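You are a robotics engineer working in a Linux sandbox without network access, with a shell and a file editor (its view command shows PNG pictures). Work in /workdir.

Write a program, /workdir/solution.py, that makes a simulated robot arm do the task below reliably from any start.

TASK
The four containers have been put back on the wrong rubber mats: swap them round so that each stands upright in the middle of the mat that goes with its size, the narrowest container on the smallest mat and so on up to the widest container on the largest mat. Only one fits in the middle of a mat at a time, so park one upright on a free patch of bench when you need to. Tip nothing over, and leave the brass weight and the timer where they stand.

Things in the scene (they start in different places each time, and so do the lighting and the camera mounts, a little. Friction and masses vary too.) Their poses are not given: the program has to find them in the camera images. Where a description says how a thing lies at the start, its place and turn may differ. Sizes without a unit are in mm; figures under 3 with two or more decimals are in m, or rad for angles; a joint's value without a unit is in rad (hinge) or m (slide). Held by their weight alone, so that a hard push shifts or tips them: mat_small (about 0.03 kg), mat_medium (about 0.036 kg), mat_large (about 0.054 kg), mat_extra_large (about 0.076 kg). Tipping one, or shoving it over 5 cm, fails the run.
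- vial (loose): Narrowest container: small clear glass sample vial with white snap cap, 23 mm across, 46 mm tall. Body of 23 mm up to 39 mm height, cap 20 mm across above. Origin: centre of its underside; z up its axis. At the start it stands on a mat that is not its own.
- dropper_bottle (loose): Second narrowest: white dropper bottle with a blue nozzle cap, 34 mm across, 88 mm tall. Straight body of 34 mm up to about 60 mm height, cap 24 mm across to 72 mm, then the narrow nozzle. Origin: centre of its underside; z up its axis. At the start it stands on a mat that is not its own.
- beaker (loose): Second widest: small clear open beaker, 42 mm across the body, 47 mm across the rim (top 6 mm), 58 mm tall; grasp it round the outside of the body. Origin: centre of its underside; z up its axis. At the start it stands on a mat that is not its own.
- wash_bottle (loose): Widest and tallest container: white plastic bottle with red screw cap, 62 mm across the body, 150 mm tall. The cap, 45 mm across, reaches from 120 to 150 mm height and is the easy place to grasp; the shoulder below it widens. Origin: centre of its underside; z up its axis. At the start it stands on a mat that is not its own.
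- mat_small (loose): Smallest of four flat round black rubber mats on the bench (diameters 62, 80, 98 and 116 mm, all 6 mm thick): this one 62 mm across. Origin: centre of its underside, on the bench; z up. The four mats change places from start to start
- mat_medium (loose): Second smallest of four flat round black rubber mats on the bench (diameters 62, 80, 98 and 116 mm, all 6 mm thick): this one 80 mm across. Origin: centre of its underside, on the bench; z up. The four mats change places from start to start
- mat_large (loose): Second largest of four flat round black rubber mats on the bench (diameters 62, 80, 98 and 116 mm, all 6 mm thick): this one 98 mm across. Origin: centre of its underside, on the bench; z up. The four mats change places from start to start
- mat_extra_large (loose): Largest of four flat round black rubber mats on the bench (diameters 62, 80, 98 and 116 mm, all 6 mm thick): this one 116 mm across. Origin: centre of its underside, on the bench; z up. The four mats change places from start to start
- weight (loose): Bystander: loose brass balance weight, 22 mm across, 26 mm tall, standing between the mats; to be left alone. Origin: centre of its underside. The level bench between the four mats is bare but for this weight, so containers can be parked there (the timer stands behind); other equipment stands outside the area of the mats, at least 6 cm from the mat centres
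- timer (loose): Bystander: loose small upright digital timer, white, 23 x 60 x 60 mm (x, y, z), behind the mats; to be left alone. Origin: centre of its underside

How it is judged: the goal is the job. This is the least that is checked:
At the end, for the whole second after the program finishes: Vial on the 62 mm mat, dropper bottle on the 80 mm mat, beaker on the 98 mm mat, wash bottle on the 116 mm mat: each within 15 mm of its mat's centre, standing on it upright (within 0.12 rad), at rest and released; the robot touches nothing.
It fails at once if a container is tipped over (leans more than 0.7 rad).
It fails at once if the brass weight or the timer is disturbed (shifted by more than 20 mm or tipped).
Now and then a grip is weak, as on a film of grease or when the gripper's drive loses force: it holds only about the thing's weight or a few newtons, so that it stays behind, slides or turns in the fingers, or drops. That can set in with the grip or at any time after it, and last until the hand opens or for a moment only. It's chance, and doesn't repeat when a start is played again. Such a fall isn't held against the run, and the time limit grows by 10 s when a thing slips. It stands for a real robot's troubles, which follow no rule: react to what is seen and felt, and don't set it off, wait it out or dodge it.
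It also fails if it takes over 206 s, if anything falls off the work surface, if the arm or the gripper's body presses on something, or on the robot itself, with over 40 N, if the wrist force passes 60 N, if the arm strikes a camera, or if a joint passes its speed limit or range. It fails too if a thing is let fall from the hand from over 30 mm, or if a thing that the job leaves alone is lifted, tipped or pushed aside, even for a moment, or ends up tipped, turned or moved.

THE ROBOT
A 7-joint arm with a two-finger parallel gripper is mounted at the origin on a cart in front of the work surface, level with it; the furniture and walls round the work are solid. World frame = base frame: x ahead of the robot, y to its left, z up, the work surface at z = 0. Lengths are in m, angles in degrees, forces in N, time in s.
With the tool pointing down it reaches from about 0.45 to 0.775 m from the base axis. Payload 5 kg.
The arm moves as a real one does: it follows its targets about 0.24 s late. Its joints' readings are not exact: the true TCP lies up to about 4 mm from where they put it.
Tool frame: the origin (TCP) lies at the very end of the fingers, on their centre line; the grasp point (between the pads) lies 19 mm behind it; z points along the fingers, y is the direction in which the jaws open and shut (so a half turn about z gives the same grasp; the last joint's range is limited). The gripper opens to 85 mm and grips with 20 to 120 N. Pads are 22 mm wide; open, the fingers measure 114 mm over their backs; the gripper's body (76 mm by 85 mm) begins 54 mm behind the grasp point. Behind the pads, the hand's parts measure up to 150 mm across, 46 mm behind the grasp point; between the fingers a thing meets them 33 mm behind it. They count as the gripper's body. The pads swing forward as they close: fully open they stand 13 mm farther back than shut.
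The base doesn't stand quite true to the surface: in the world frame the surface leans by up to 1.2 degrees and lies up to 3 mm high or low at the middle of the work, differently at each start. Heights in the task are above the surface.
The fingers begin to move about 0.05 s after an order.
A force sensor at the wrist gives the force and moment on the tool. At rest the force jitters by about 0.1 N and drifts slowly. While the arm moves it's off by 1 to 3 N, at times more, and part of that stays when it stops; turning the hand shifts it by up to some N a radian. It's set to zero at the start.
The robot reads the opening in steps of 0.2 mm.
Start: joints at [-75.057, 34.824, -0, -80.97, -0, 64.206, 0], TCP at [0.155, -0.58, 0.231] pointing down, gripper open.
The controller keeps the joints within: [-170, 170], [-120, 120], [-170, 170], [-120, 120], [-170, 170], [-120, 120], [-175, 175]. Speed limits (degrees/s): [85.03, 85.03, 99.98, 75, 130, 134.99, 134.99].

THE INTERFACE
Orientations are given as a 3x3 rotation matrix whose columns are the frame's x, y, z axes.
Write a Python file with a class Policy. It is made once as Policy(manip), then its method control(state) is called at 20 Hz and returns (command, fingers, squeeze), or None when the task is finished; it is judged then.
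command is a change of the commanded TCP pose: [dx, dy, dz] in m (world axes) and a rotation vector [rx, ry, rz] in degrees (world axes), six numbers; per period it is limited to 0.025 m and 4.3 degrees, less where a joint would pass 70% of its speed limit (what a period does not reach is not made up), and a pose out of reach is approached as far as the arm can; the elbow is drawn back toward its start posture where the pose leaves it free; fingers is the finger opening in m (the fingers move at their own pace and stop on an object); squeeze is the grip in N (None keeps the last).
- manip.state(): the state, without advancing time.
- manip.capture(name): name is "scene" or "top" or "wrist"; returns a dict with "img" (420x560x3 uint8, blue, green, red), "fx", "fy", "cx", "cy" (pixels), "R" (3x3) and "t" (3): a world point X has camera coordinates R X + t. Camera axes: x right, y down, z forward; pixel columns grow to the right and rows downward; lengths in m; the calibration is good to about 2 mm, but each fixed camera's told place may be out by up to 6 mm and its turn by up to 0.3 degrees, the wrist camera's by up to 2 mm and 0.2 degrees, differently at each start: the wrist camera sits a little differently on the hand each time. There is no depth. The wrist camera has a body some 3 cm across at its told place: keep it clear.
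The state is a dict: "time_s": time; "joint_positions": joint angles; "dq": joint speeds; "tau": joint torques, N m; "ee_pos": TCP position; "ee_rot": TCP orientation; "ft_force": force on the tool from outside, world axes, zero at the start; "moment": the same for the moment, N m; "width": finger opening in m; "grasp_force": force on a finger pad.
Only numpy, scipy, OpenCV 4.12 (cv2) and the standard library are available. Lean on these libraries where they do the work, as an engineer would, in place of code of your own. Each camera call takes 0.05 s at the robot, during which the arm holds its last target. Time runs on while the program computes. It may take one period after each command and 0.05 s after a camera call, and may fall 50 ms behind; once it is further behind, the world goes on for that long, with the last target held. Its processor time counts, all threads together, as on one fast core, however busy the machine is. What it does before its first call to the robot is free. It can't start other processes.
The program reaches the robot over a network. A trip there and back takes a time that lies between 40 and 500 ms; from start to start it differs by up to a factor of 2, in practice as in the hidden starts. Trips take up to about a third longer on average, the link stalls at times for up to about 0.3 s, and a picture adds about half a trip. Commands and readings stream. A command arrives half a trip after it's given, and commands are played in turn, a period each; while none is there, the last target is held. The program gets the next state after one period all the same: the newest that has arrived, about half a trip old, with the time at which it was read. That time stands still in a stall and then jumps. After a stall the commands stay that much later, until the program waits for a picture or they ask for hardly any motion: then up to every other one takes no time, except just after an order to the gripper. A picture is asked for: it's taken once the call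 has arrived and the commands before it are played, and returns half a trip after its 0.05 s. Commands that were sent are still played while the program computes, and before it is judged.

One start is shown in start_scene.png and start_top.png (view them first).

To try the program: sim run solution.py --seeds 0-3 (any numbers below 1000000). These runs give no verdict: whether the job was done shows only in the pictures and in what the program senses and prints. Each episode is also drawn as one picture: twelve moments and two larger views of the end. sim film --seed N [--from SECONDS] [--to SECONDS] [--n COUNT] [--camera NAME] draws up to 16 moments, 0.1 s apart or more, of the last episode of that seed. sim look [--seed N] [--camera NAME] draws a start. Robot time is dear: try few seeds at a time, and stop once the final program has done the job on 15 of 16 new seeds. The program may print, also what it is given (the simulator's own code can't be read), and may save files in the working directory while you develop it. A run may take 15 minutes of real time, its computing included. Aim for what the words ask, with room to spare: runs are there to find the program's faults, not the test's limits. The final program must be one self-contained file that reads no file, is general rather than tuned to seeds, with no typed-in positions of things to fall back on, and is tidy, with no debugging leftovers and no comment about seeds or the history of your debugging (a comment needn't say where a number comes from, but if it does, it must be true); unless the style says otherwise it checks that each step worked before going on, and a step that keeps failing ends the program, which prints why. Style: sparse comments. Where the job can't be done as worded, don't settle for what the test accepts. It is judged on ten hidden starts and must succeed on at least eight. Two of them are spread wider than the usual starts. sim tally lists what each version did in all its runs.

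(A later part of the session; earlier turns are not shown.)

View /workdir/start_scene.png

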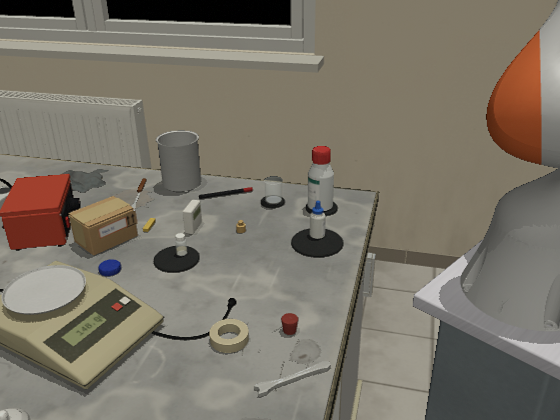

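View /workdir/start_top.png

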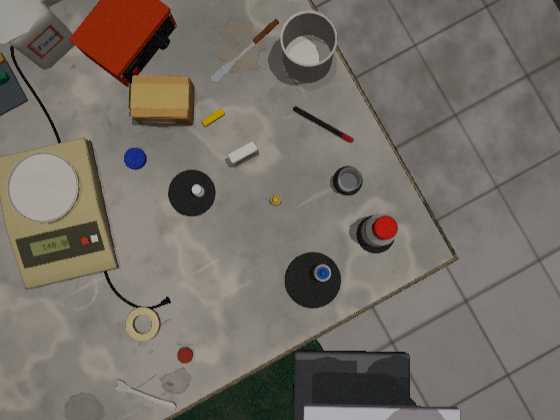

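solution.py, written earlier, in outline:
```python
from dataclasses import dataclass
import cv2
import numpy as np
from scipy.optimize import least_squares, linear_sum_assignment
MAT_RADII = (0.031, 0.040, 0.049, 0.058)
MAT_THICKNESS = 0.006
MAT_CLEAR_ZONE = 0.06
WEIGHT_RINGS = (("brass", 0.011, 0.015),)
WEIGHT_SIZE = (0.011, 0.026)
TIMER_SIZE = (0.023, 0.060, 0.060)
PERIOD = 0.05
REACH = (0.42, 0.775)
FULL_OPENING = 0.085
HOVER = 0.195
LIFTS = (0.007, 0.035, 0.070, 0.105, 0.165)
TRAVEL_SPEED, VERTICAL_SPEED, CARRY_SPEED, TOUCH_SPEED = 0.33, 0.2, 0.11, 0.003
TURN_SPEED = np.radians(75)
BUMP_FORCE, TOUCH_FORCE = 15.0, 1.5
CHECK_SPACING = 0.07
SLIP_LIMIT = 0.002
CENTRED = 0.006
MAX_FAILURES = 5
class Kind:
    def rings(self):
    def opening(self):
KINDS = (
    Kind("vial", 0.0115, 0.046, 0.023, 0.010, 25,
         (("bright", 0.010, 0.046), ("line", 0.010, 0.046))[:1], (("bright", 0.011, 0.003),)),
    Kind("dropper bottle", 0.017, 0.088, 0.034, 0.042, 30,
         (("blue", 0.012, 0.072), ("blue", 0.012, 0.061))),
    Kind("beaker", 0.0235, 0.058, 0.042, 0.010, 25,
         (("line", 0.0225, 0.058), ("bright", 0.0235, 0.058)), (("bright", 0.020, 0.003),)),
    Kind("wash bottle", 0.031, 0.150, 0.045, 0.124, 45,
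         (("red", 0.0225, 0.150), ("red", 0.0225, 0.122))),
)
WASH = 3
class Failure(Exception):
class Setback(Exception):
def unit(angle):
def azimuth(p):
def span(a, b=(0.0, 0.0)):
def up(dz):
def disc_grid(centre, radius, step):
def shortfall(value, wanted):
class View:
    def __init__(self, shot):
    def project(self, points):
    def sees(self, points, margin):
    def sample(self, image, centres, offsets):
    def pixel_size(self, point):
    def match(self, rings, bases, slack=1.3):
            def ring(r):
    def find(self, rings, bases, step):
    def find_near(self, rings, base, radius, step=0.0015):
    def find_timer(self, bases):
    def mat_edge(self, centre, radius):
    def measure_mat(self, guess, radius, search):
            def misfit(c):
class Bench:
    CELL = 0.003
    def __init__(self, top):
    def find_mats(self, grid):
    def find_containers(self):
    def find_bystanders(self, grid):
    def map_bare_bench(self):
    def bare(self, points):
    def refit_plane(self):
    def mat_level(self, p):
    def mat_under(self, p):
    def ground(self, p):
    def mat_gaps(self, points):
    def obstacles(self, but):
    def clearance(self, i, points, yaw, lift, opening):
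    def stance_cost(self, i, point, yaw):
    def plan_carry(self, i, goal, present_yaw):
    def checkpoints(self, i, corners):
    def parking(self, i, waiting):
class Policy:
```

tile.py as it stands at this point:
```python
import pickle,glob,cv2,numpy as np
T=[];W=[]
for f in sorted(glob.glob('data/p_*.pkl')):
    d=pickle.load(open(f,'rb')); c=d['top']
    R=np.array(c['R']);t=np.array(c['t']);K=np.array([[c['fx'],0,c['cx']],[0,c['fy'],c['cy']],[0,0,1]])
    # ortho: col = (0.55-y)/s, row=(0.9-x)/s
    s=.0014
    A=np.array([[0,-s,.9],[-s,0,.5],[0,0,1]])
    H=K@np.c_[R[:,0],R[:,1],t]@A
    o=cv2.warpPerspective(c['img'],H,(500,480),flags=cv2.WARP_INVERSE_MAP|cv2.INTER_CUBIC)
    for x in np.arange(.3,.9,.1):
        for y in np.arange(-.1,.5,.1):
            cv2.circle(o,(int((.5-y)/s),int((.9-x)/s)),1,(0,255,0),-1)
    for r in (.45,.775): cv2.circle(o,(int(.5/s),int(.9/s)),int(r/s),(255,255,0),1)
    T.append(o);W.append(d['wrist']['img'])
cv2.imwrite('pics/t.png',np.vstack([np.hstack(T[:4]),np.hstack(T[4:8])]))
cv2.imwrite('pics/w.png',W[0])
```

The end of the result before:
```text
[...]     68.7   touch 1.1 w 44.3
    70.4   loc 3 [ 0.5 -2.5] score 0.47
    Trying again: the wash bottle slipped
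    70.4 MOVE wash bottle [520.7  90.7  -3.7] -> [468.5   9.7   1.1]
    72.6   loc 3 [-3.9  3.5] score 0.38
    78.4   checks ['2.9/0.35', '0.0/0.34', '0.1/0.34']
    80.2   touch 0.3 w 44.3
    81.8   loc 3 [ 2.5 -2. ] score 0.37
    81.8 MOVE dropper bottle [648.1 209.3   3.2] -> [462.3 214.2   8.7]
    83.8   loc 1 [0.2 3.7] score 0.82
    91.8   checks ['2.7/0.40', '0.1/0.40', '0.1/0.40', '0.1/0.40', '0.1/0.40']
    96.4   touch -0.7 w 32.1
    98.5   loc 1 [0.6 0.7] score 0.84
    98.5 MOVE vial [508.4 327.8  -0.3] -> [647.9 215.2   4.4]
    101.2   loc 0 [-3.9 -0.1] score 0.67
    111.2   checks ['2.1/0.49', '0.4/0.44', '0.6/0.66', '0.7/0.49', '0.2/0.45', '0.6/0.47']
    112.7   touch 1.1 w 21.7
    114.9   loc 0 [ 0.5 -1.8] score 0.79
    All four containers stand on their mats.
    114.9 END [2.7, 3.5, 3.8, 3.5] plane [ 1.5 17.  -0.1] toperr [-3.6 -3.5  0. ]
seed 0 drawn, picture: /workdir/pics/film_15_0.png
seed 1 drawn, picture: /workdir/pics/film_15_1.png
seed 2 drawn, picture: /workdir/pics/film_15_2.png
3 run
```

```bash
cd /workdir; cat > held.py <<'E'
from solution import *
import pickle,sys
T=[]
for f in sys.argv[2:]:
    d=pickle.load(open(f,'rb'))
    for t,e in d['ev']:
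        if e[0]==sys.argv[1]:
            im=d['shots'][e[3]][2]['img']
            o=cv2.resize(im[230:390,200:360] if e[0]=='held' else im[130:330,180:380],(240,240),interpolation=cv2.INTER_CUBIC); cv2.putText(o,'%.1f'%t,(2,14),0,.5,(0,255,0)); T.append(o)
T=T[:56]
while len(T)%8: T.append(T[0]*0)
cv2.imwrite('pics/t.png',np.vstack([np.hstack(T[k:k+8]) for k in range(0,len(T),8)]))
E
cat > plot.py <<'E'
import pickle,sys,numpy as np,matplotlib; matplotlib.use('Agg'); import matplotlib.pyplot as P
fs=sys.argv[1:]; fig,A=P.subplots(3*len(fs),1,figsize=(19,6*len(fs)))
for k,f in enumerate(fs):
    f,*r=f.split(':'); d=pickle.load(open(f,'rb')); S=[s[0] for s in d['st']]; t=np.array([s['time_s'] for s in S]); g=lambda n:np.array([s[n] for s in S])
    a=A[3*k:]; a[0].plot(t,g('ft_force')); a[0].set_ylim(-6,8); a[1].plot(t,g('width')*1e3,t,g('grasp_force')); a[2].plot(t,g('ee_pos')[:,2]*1e3,t,[s[1][2]*1e3 for s in d['st']])
    for x in a[:3]:
        x.grid()
        if r: x.set_xlim(float(r[0]),float(r[1]))
P.tight_layout(); P.savefig('pics/p.png',dpi=90)
E
python3 held.py held data/r_15723281.pkl data/r_15723321.pkl; python3 plot.py data/r_15723281.pkl data/r_15723321.pkl data/r_15723291.pkl
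```

View /workdir/pics/t.png

View /workdir/pics/p.png

```text
Traceback (most recent call last):
  File "/workdir/plot.py", line 1, in <module>
    import pickle,sys,numpy as np,matplotlib; matplotlib.use('Agg'); import matplotlib.pyplot as P
    ^^^^^^^^^^^^^^^^^^^^^^^^^^^^^^^^^^^^^^^^
ModuleNotFoundError: No module named 'matplotlib'
```

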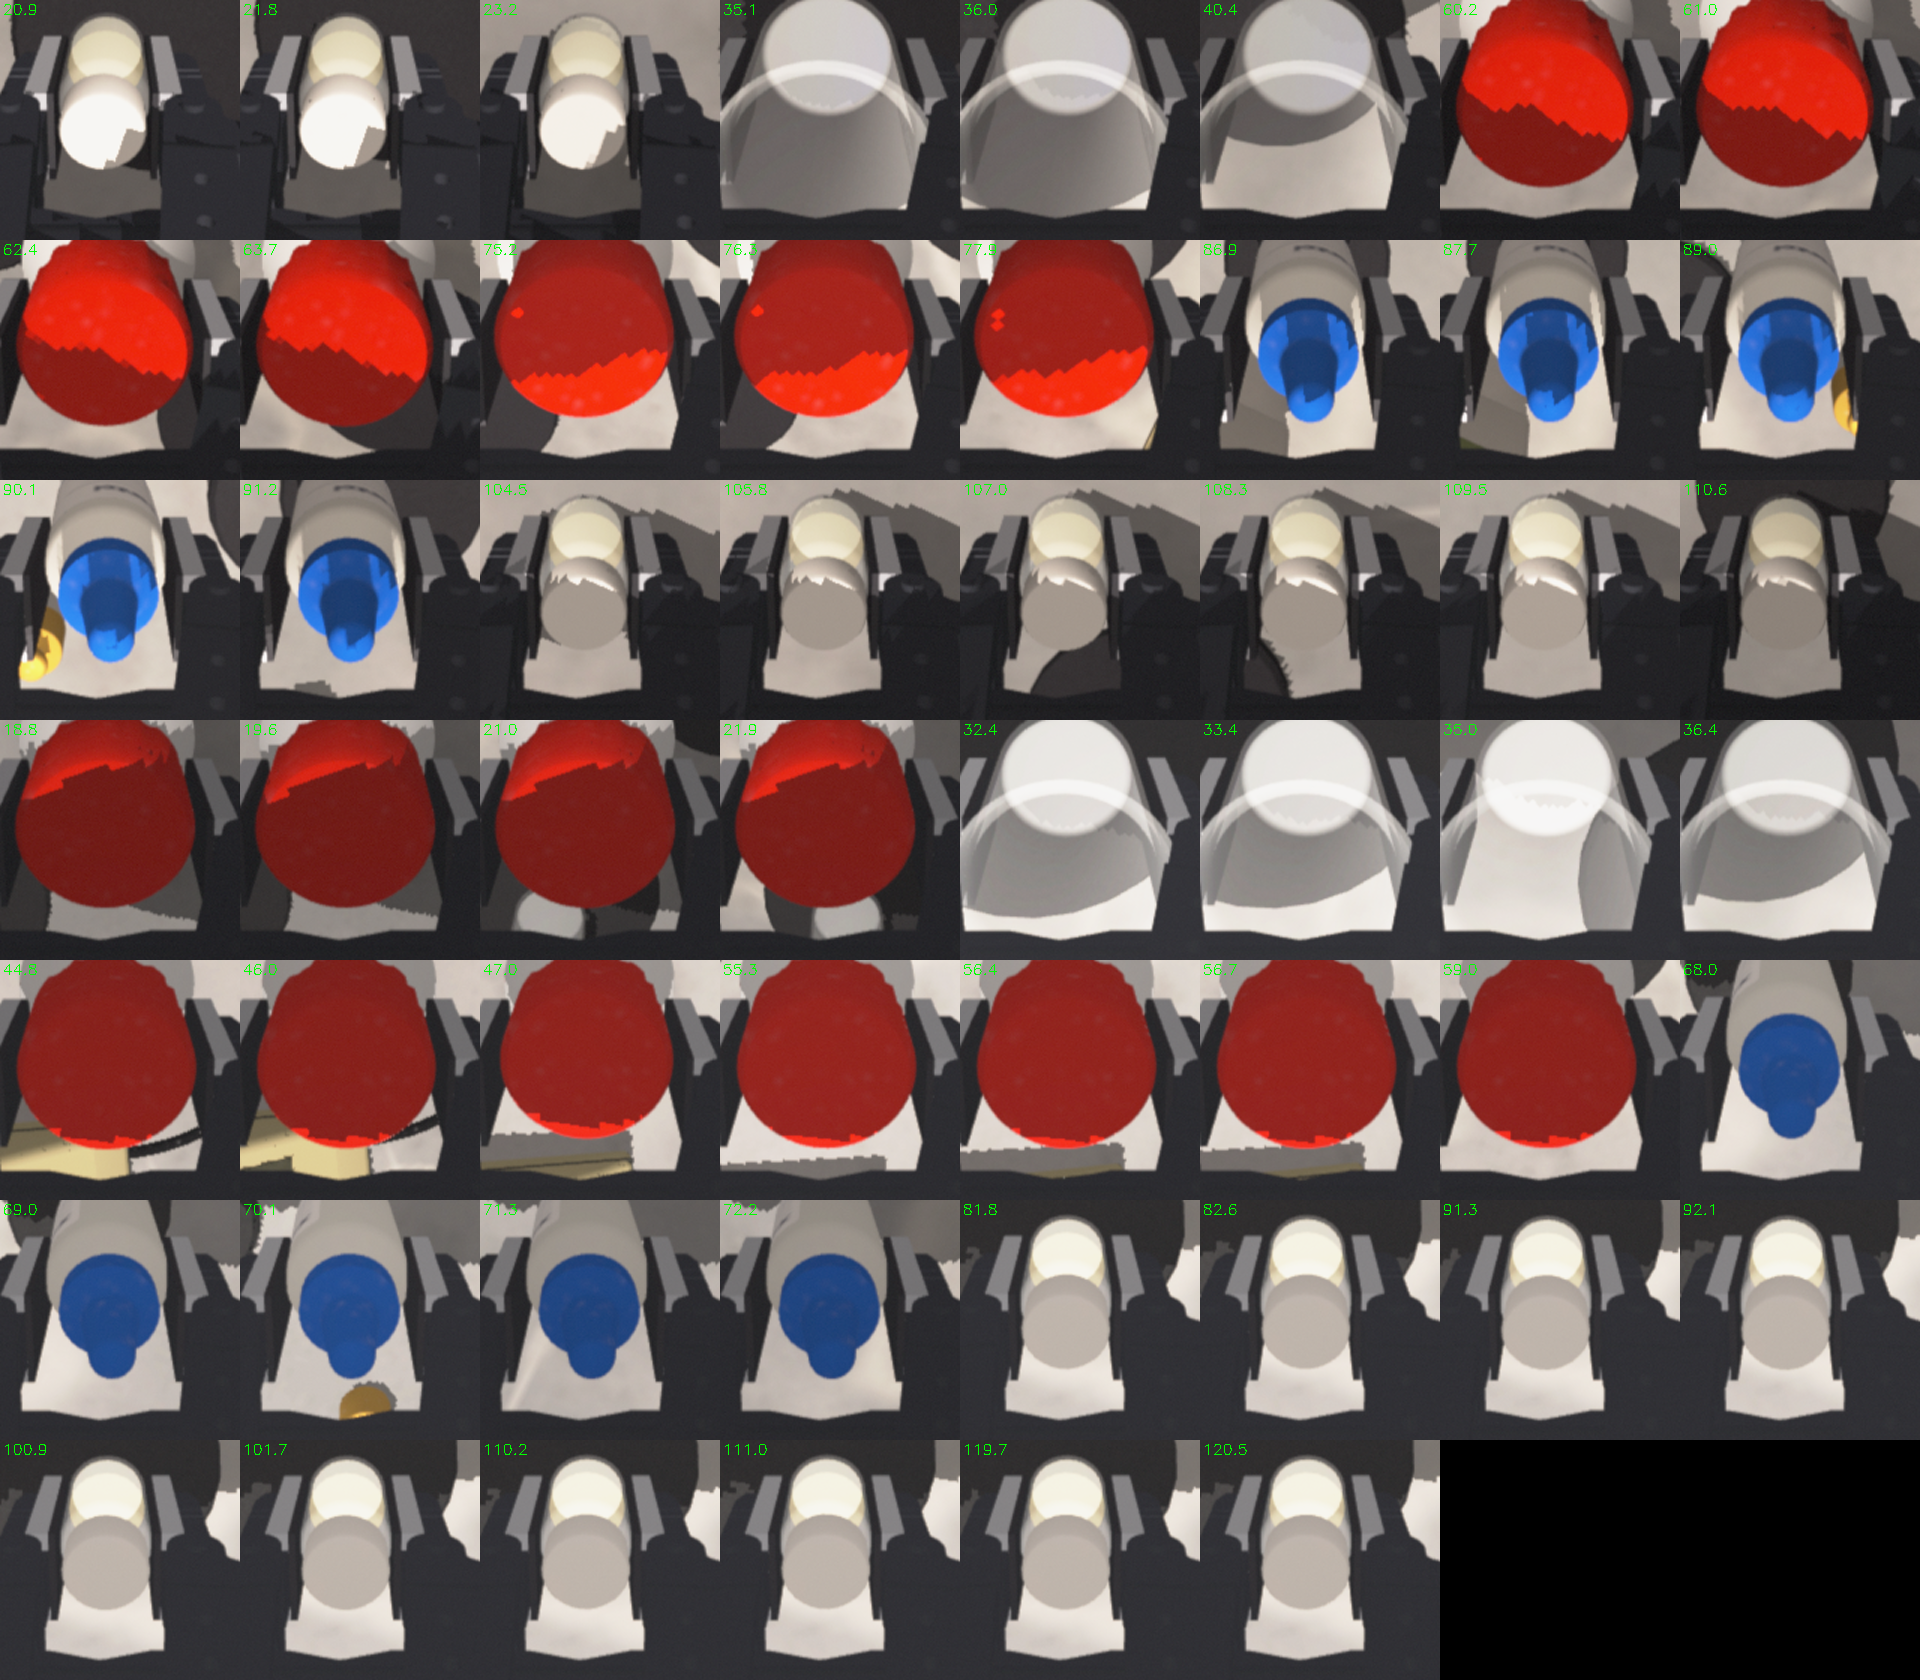

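```text
The path /workdir/pics/p.png does not exist. Please provide a valid path.
```

```bash
cd /workdir; cat > plot.py <<'E'
import pickle,sys,numpy as np,cv2
out=[]
for f in sys.argv[1:]:
    f,*r=f.split(':'); d=pickle.load(open(f,'rb')); S=[s[0] for s in d['st']]; t=np.array([s['time_s'] for s in S]); g=lambda n:np.array([s[n] for s in S])
    t0,t1=map(float,r) if r else (0,t[-1])
    for ys,lo,hi,st in ((list(g('ft_force').T),-6,8,2),([g('width')*1e3,g('grasp_force')],0,90,20),([g('ee_pos')[:,2]*1e3,np.array([s[1][2]*1e3 for s in d['st']])],0,220,50)):
        H=170; im=np.full((H,1900,3),255,np.uint8); X=lambda x:(x-t0)/(t1-t0)*1900; Y=lambda y:H-(np.clip(y,lo,hi)-lo)/(hi-lo)*H
        for y in range(lo,hi,st): cv2.line(im,(0,int(Y(y))),(1900,int(Y(y))),(220,)*3); cv2.putText(im,str(y),(0,int(Y(y))),0,.35,0)
        for x in range(int(t0),int(t1)+1,5 if t1-t0>40 else 1): cv2.line(im,(int(X(x)),0),(int(X(x)),H),(220,)*3); cv2.putText(im,str(x),(int(X(x)),10),0,.35,0)
        for y,c in zip(ys,((0,0,255),(0,160,0),(255,0,0))): cv2.polylines(im,[np.c_[X(t),Y(y)].astype(np.int32)],False,c)
        im[-1]=0; out.append(im)
cv2.imwrite('pics/p.png',np.vstack(out))
E
python3 plot.py data/r_15723281.pkl:0:115 data/r_15723321.pkl:40:65 data/r_15723291.pkl:14:40
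```

View /workdir/pics/p.png

View /workdir/pics/film_15_2.png

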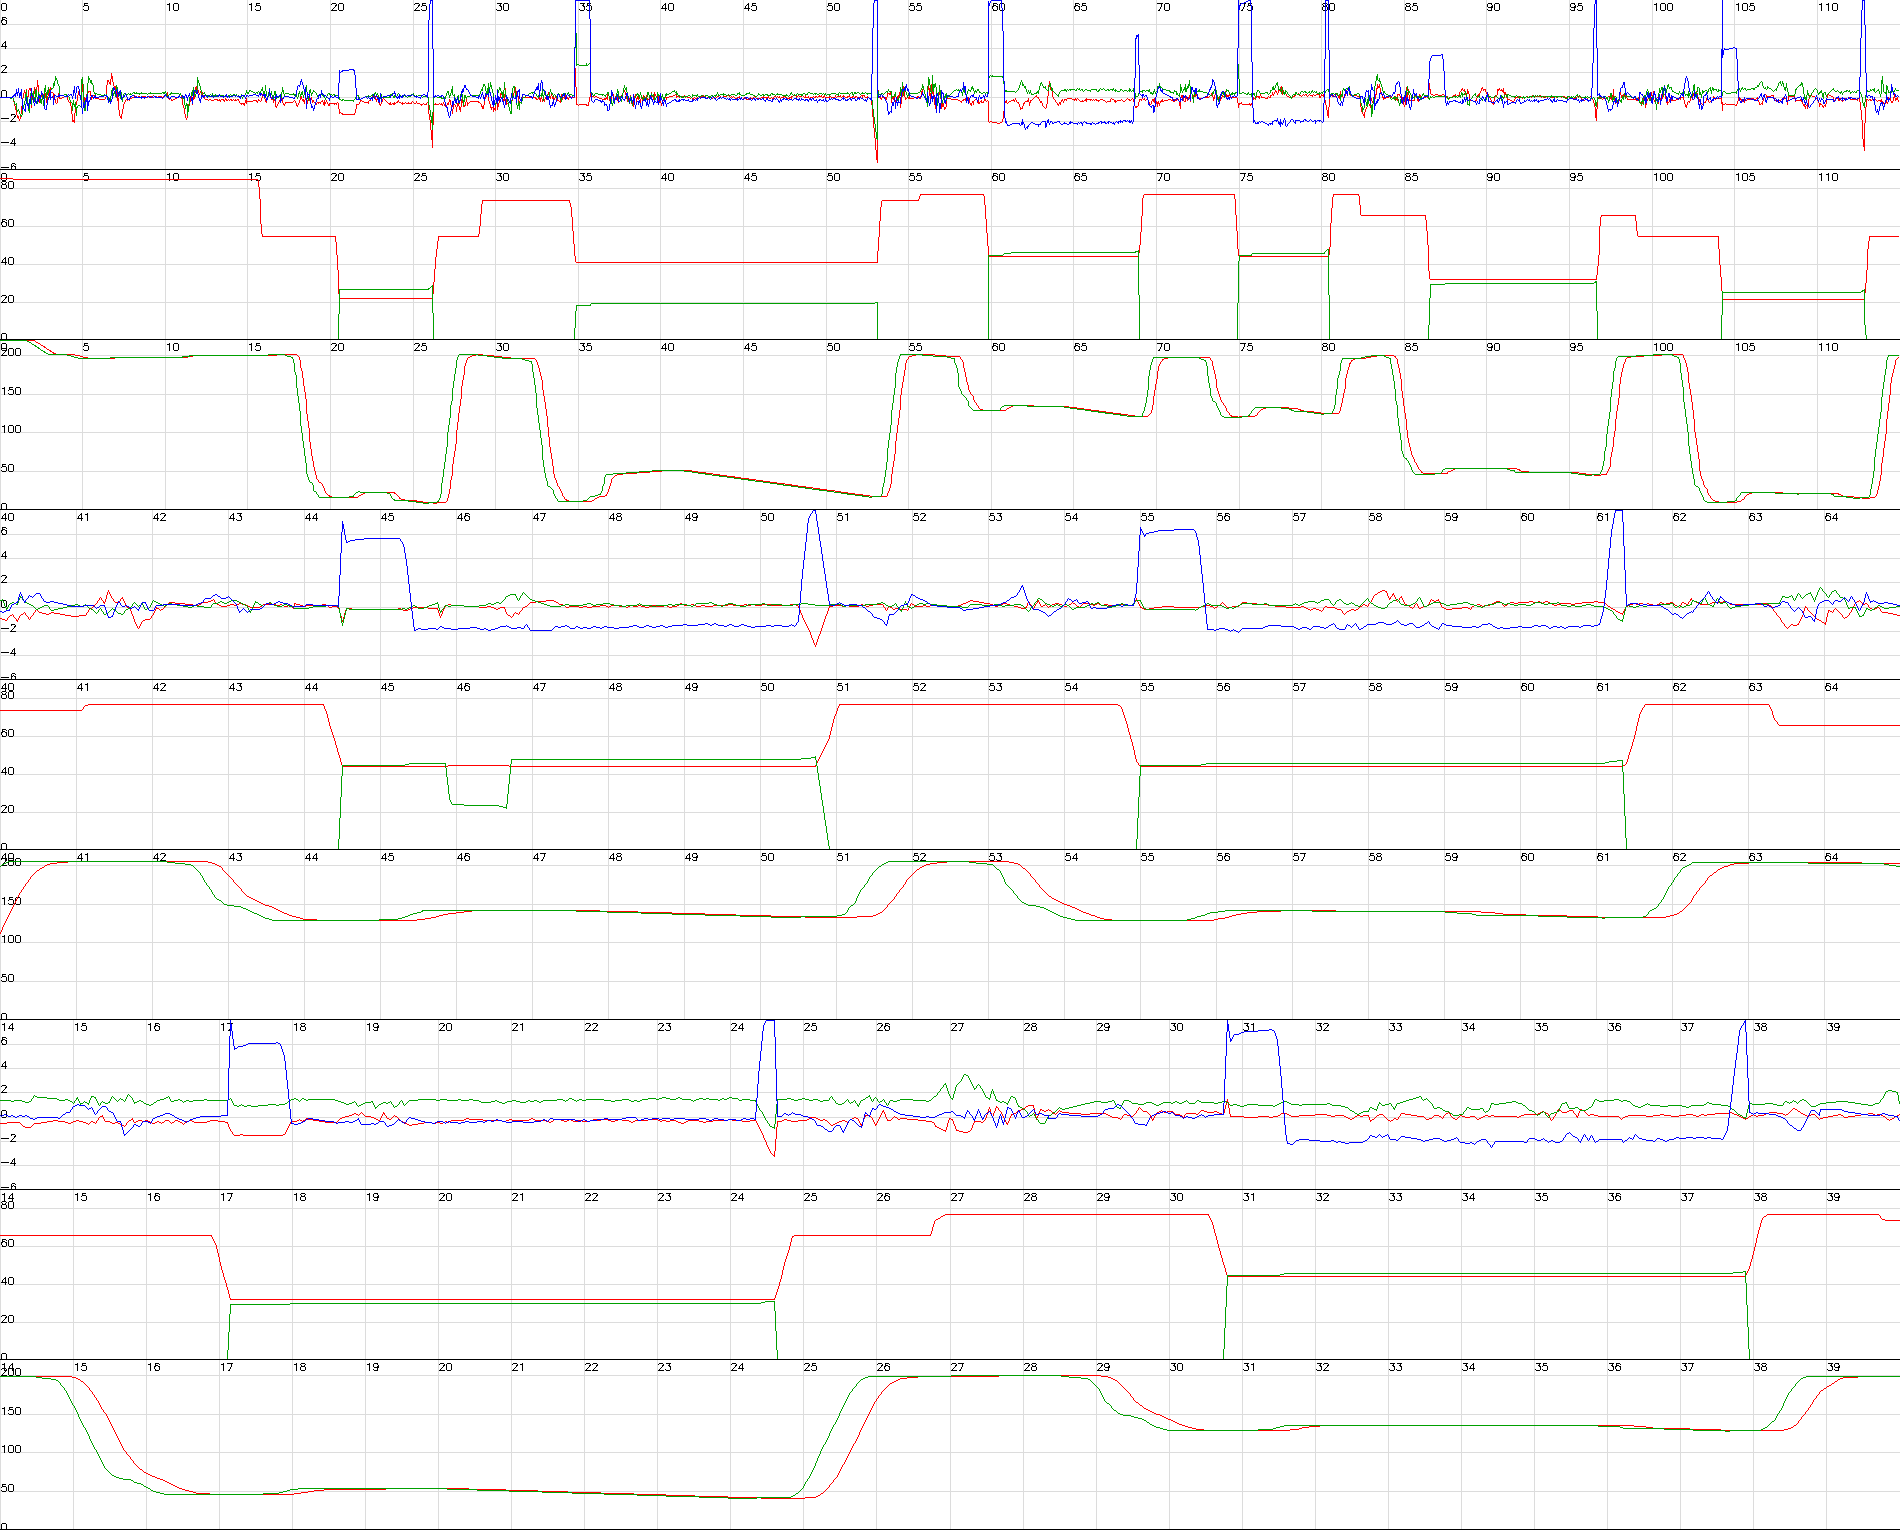

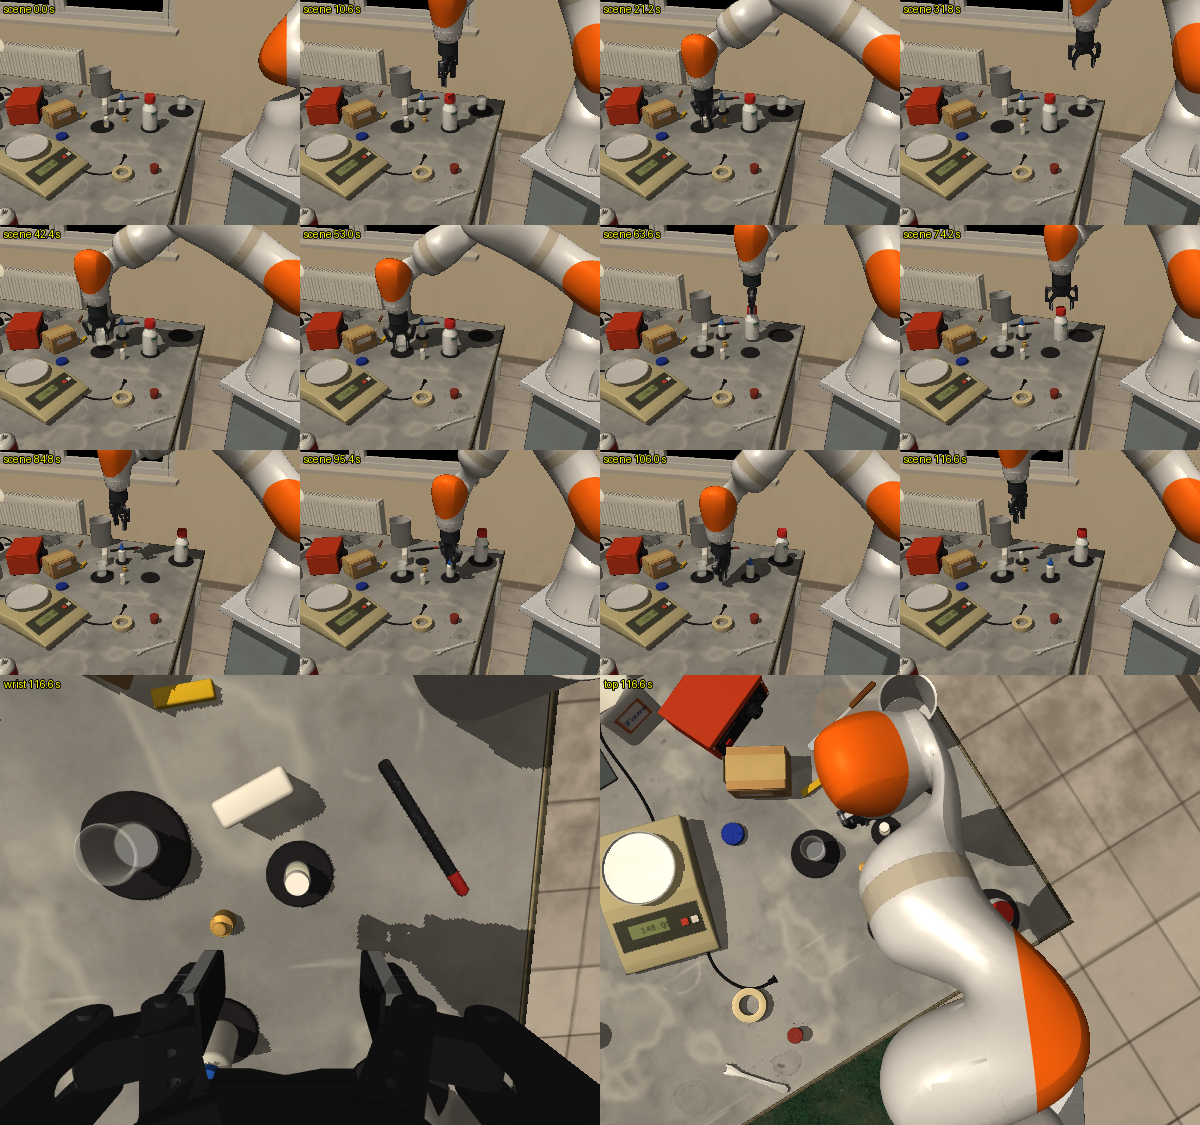

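```bash
cd /workdir; python3 held.py locate data/r_15723281.pkl data/r_15723291.pkl data/r_15723321.pkl
cat > fit.py <<'E'
from solution import *
import pickle,glob
np.set_printoptions(precision=0,suppress=True,linewidth=220)
D={i:[] for i in range(4)}
for f in glob.glob('data/r_*.pkl'):
    d=pickle.load(open(f,'rb'))
    F=np.array([s[0]['ft_force'] for s in d['st']]); t=np.array([s[0]['time_s'] for s in d['st']]); n=np.linalg.norm(F,axis=1)
    print([(round(t[k],1),round(n[k])) for k in range(1,len(n)-1) if n[k]>9 and n[k]==n[max(0,k-20):k+20].max()])
    for t,e in d['ev']:
        if e[0]=='locate':
            v=View(d['shots'][e[3]][2]); p,s=v.find_near(KINDS[e[1]].top_rings if e[1]==2 else KINDS[e[1]].rings,e[2],.012); D[e[1]].append((v,p))
for i,cue,rs,zs in ((0,'bright',np.arange(8,13,1),np.arange(0,52,3)),(2,'bright',np.arange(17,26,1),np.arange(0,64,3)),(2,'line',np.arange(20,25,.5),np.arange(52,64,2)),(3,'red',np.arange(21,25,.5),np.arange(116,156,2)),(1,'blue',np.arange(10,14,.5),np.arange(54,78,2))):
    print(i,cue,'\n  ',zs*1.)
    for r in rs: print(r,np.array([100*np.mean([v.match(((cue,r/1e3,z/1e3),),p[None])[0] for v,p in D[i]]) for z in zs]))
E
python3 fit.py
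```

View /workdir/pics/t.png

```text
[(np.float64(18.5), 19), (np.float64(24.8), 24), (np.float64(32.1), 10), (np.float64(38.6), 18), (np.float64(50.7), 14), (np.float64(50.7), 14), (np.float64(50.7), 14), (np.float64(61.4), 16), (np.float64(74.9), 16), (np.float64(85.8), 33), (np.float64(95.6), 34), (np.float64(104.8), 29), (np.float64(114.2), 34), (np.float64(123.7), 34)]
[(np.float64(17.2), 9), (np.float64(24.6), 16), (np.float64(30.8), 11), (np.float64(37.9), 10), (np.float64(49.5), 18), (np.float64(65.8), 23), (np.float64(79.4), 20)]
[(np.float64(26.2), 23), (np.float64(34.8), 19), (np.float64(53.1), 19), (np.float64(75.0), 19), (np.float64(80.4), 22), (np.float64(96.6), 18), (np.float64(112.8), 17)]
0 bright 
   [ 0.  3.  6.  9. 12. 15. 18. 21. 24. 27. 30. 33. 36. 39. 42. 45. 48. 51.]
8 [23. 18. 15. 12. 11. 11. 12. 14. 16. 20. 30. 35. 35. 33. 33. 43. 52. 55.]
9 [43. 39. 33. 28. 24. 20. 17. 17. 18. 20. 24. 32. 50. 68. 82. 83. 77. 70.]
10 [60. 59. 57. 53. 49. 45. 41. 36. 32. 33. 37. 45. 57. 70. 83. 89. 88. 79.]
11 [65. 66. 65. 65. 63. 61. 59. 57. 57. 57. 60. 66. 69. 69. 70. 72. 73. 61.]
12 [66. 67. 68. 69. 69. 70. 71. 71. 73. 77. 81. 80. 77. 72. 66. 50. 33. 31.]
2 bright 
   [ 0.  3.  6.  9. 12. 15. 18. 21. 24. 27. 30. 33. 36. 39. 42. 45. 48. 51. 54. 57. 60. 63.]
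17 [32. 33. 38. 44. 49. 50. 47. 40. 31. 24. 19. 16. 14. 12. 11. 10.  9.  8.  8.  7.  7.  6.]
18 [56. 62. 67. 69. 67. 61. 51. 38. 29. 21. 15. 12. 10.  8.  8.  7.  7.  6.  6.  6.  6.  6.]
19 [76. 81. 83. 80. 72. 59. 48. 39. 32. 25. 18. 12.  7.  4.  3.  3.  3.  3.  3.  3.  4.  4.]
20 [83. 83. 79. 69. 57. 47. 40. 35. 32. 30. 27. 24. 19. 13.  7.  3.  2.  2.  2.  2.  2.  3.]
21 [75. 70. 60. 51. 45. 43. 41. 39. 37. 35. 33. 31. 29. 27. 23. 18. 11.  5.  3.  3.  4. 16.]
22 [56. 49. 44. 43. 43. 43. 43. 42. 42. 41. 39. 38. 36. 35. 33. 32. 29. 25. 18. 14. 29. 44.]
23 [32. 31. 33. 35. 38. 40. 41. 43. 43. 44. 44. 44. 43. 43. 42. 42. 43. 45. 51. 69. 75. 71.]
24 [17. 18. 20. 24. 27. 31. 34. 36. 39. 41. 43. 45. 46. 48. 50. 52. 55. 63. 81. 87. 86. 75.]
25 [12. 13. 14. 15. 17. 20. 23. 26. 29. 33. 36. 39. 42. 45. 49. 54. 64. 79. 83. 81. 71. 54.]
2 line 
   [52. 54. 56. 58. 60. 62.]
20.0 [ 7.  5.  4.  5.  5. 15.]
20.5 [16. 10.  8.  8. 16. 30.]
21.0 [28. 25. 19. 24. 42. 43.]
21.5 [36. 40. 49. 62. 57. 49.]
22.0 [37. 50. 69. 69. 63. 45.]
22.5 [32. 53. 62. 63. 48. 38.]
23.0 [38. 41. 39. 26. 24. 24.]
23.5 [33. 28. 12.  5.  7. 11.]
24.0 [24. 12.  3.  2.  1.  2.]
24.5 [12.  2.  2.  1.  0.  1.]
3 red 
   [116. 118. 120. 122. 124. 126. 128. 130. 132. 134. 136. 138. 140. 142. 144. 146. 148. 150. 152. 154.]
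21.0 [28. 31. 33. 34. 35. 34. 33. 31. 28. 26. 24. 23. 24. 26. 31. 34. 37. 48. 57. 55.]
21.5 [26. 29. 32. 34. 36. 37. 37. 37. 35. 33. 31. 30. 30. 34. 38. 40. 47. 58. 59. 45.]
22.0 [24. 26. 29. 31. 34. 36. 38. 38. 38. 38. 37. 36. 37. 41. 43. 46. 54. 59. 52. 29.]
22.5 [21. 23. 25. 27. 29. 32. 35. 36. 38. 39. 40. 40. 42. 44. 44. 48. 55. 52. 31. 17.]
23.0 [16. 18. 20. 21. 23. 25. 27. 30. 33. 36. 38. 41. 43. 43. 43. 48. 48. 34. 16. 12.]
23.5 [12. 13. 15. 16. 17. 19. 21. 24. 27. 31. 34. 39. 41. 40. 42. 44. 37. 19. 11. 11.]
24.0 [10. 10. 11. 12. 14. 15. 17. 20. 22. 26. 31. 35. 37. 38. 42. 39. 25. 13. 10. 10.]
24.5 [ 9.  9.  9. 10. 11. 13. 15. 17. 20. 23. 27. 31. 32. 36. 39. 32. 17. 11. 10.  9.]
1 blue 
   [54. 56. 58. 60. 62. 64. 66. 68. 70. 72. 74. 76.]
10.0 [43. 42. 40. 36. 30. 22. 17. 18. 28. 41. 49. 53.]
10.5 [45. 48. 48. 48. 47. 45. 43. 46. 53. 58. 60. 59.]
11.0 [42. 49. 53. 56. 59. 64. 70. 74. 73. 70. 67. 61.]
11.5 [35. 44. 54. 61. 68. 76. 85. 89. 86. 79. 69. 54.]
12.0 [31. 37. 48. 61. 73. 84. 90. 92. 91. 83. 64. 44.]
12.5 [28. 33. 41. 53. 70. 82. 88. 89. 84. 71. 53. 39.]
13.0 [26. 31. 37. 45. 55. 65. 72. 72. 61. 48. 40. 36.]
13.5 [26. 31. 36. 41. 43. 42. 42. 40. 33. 30. 31. 31.]
```

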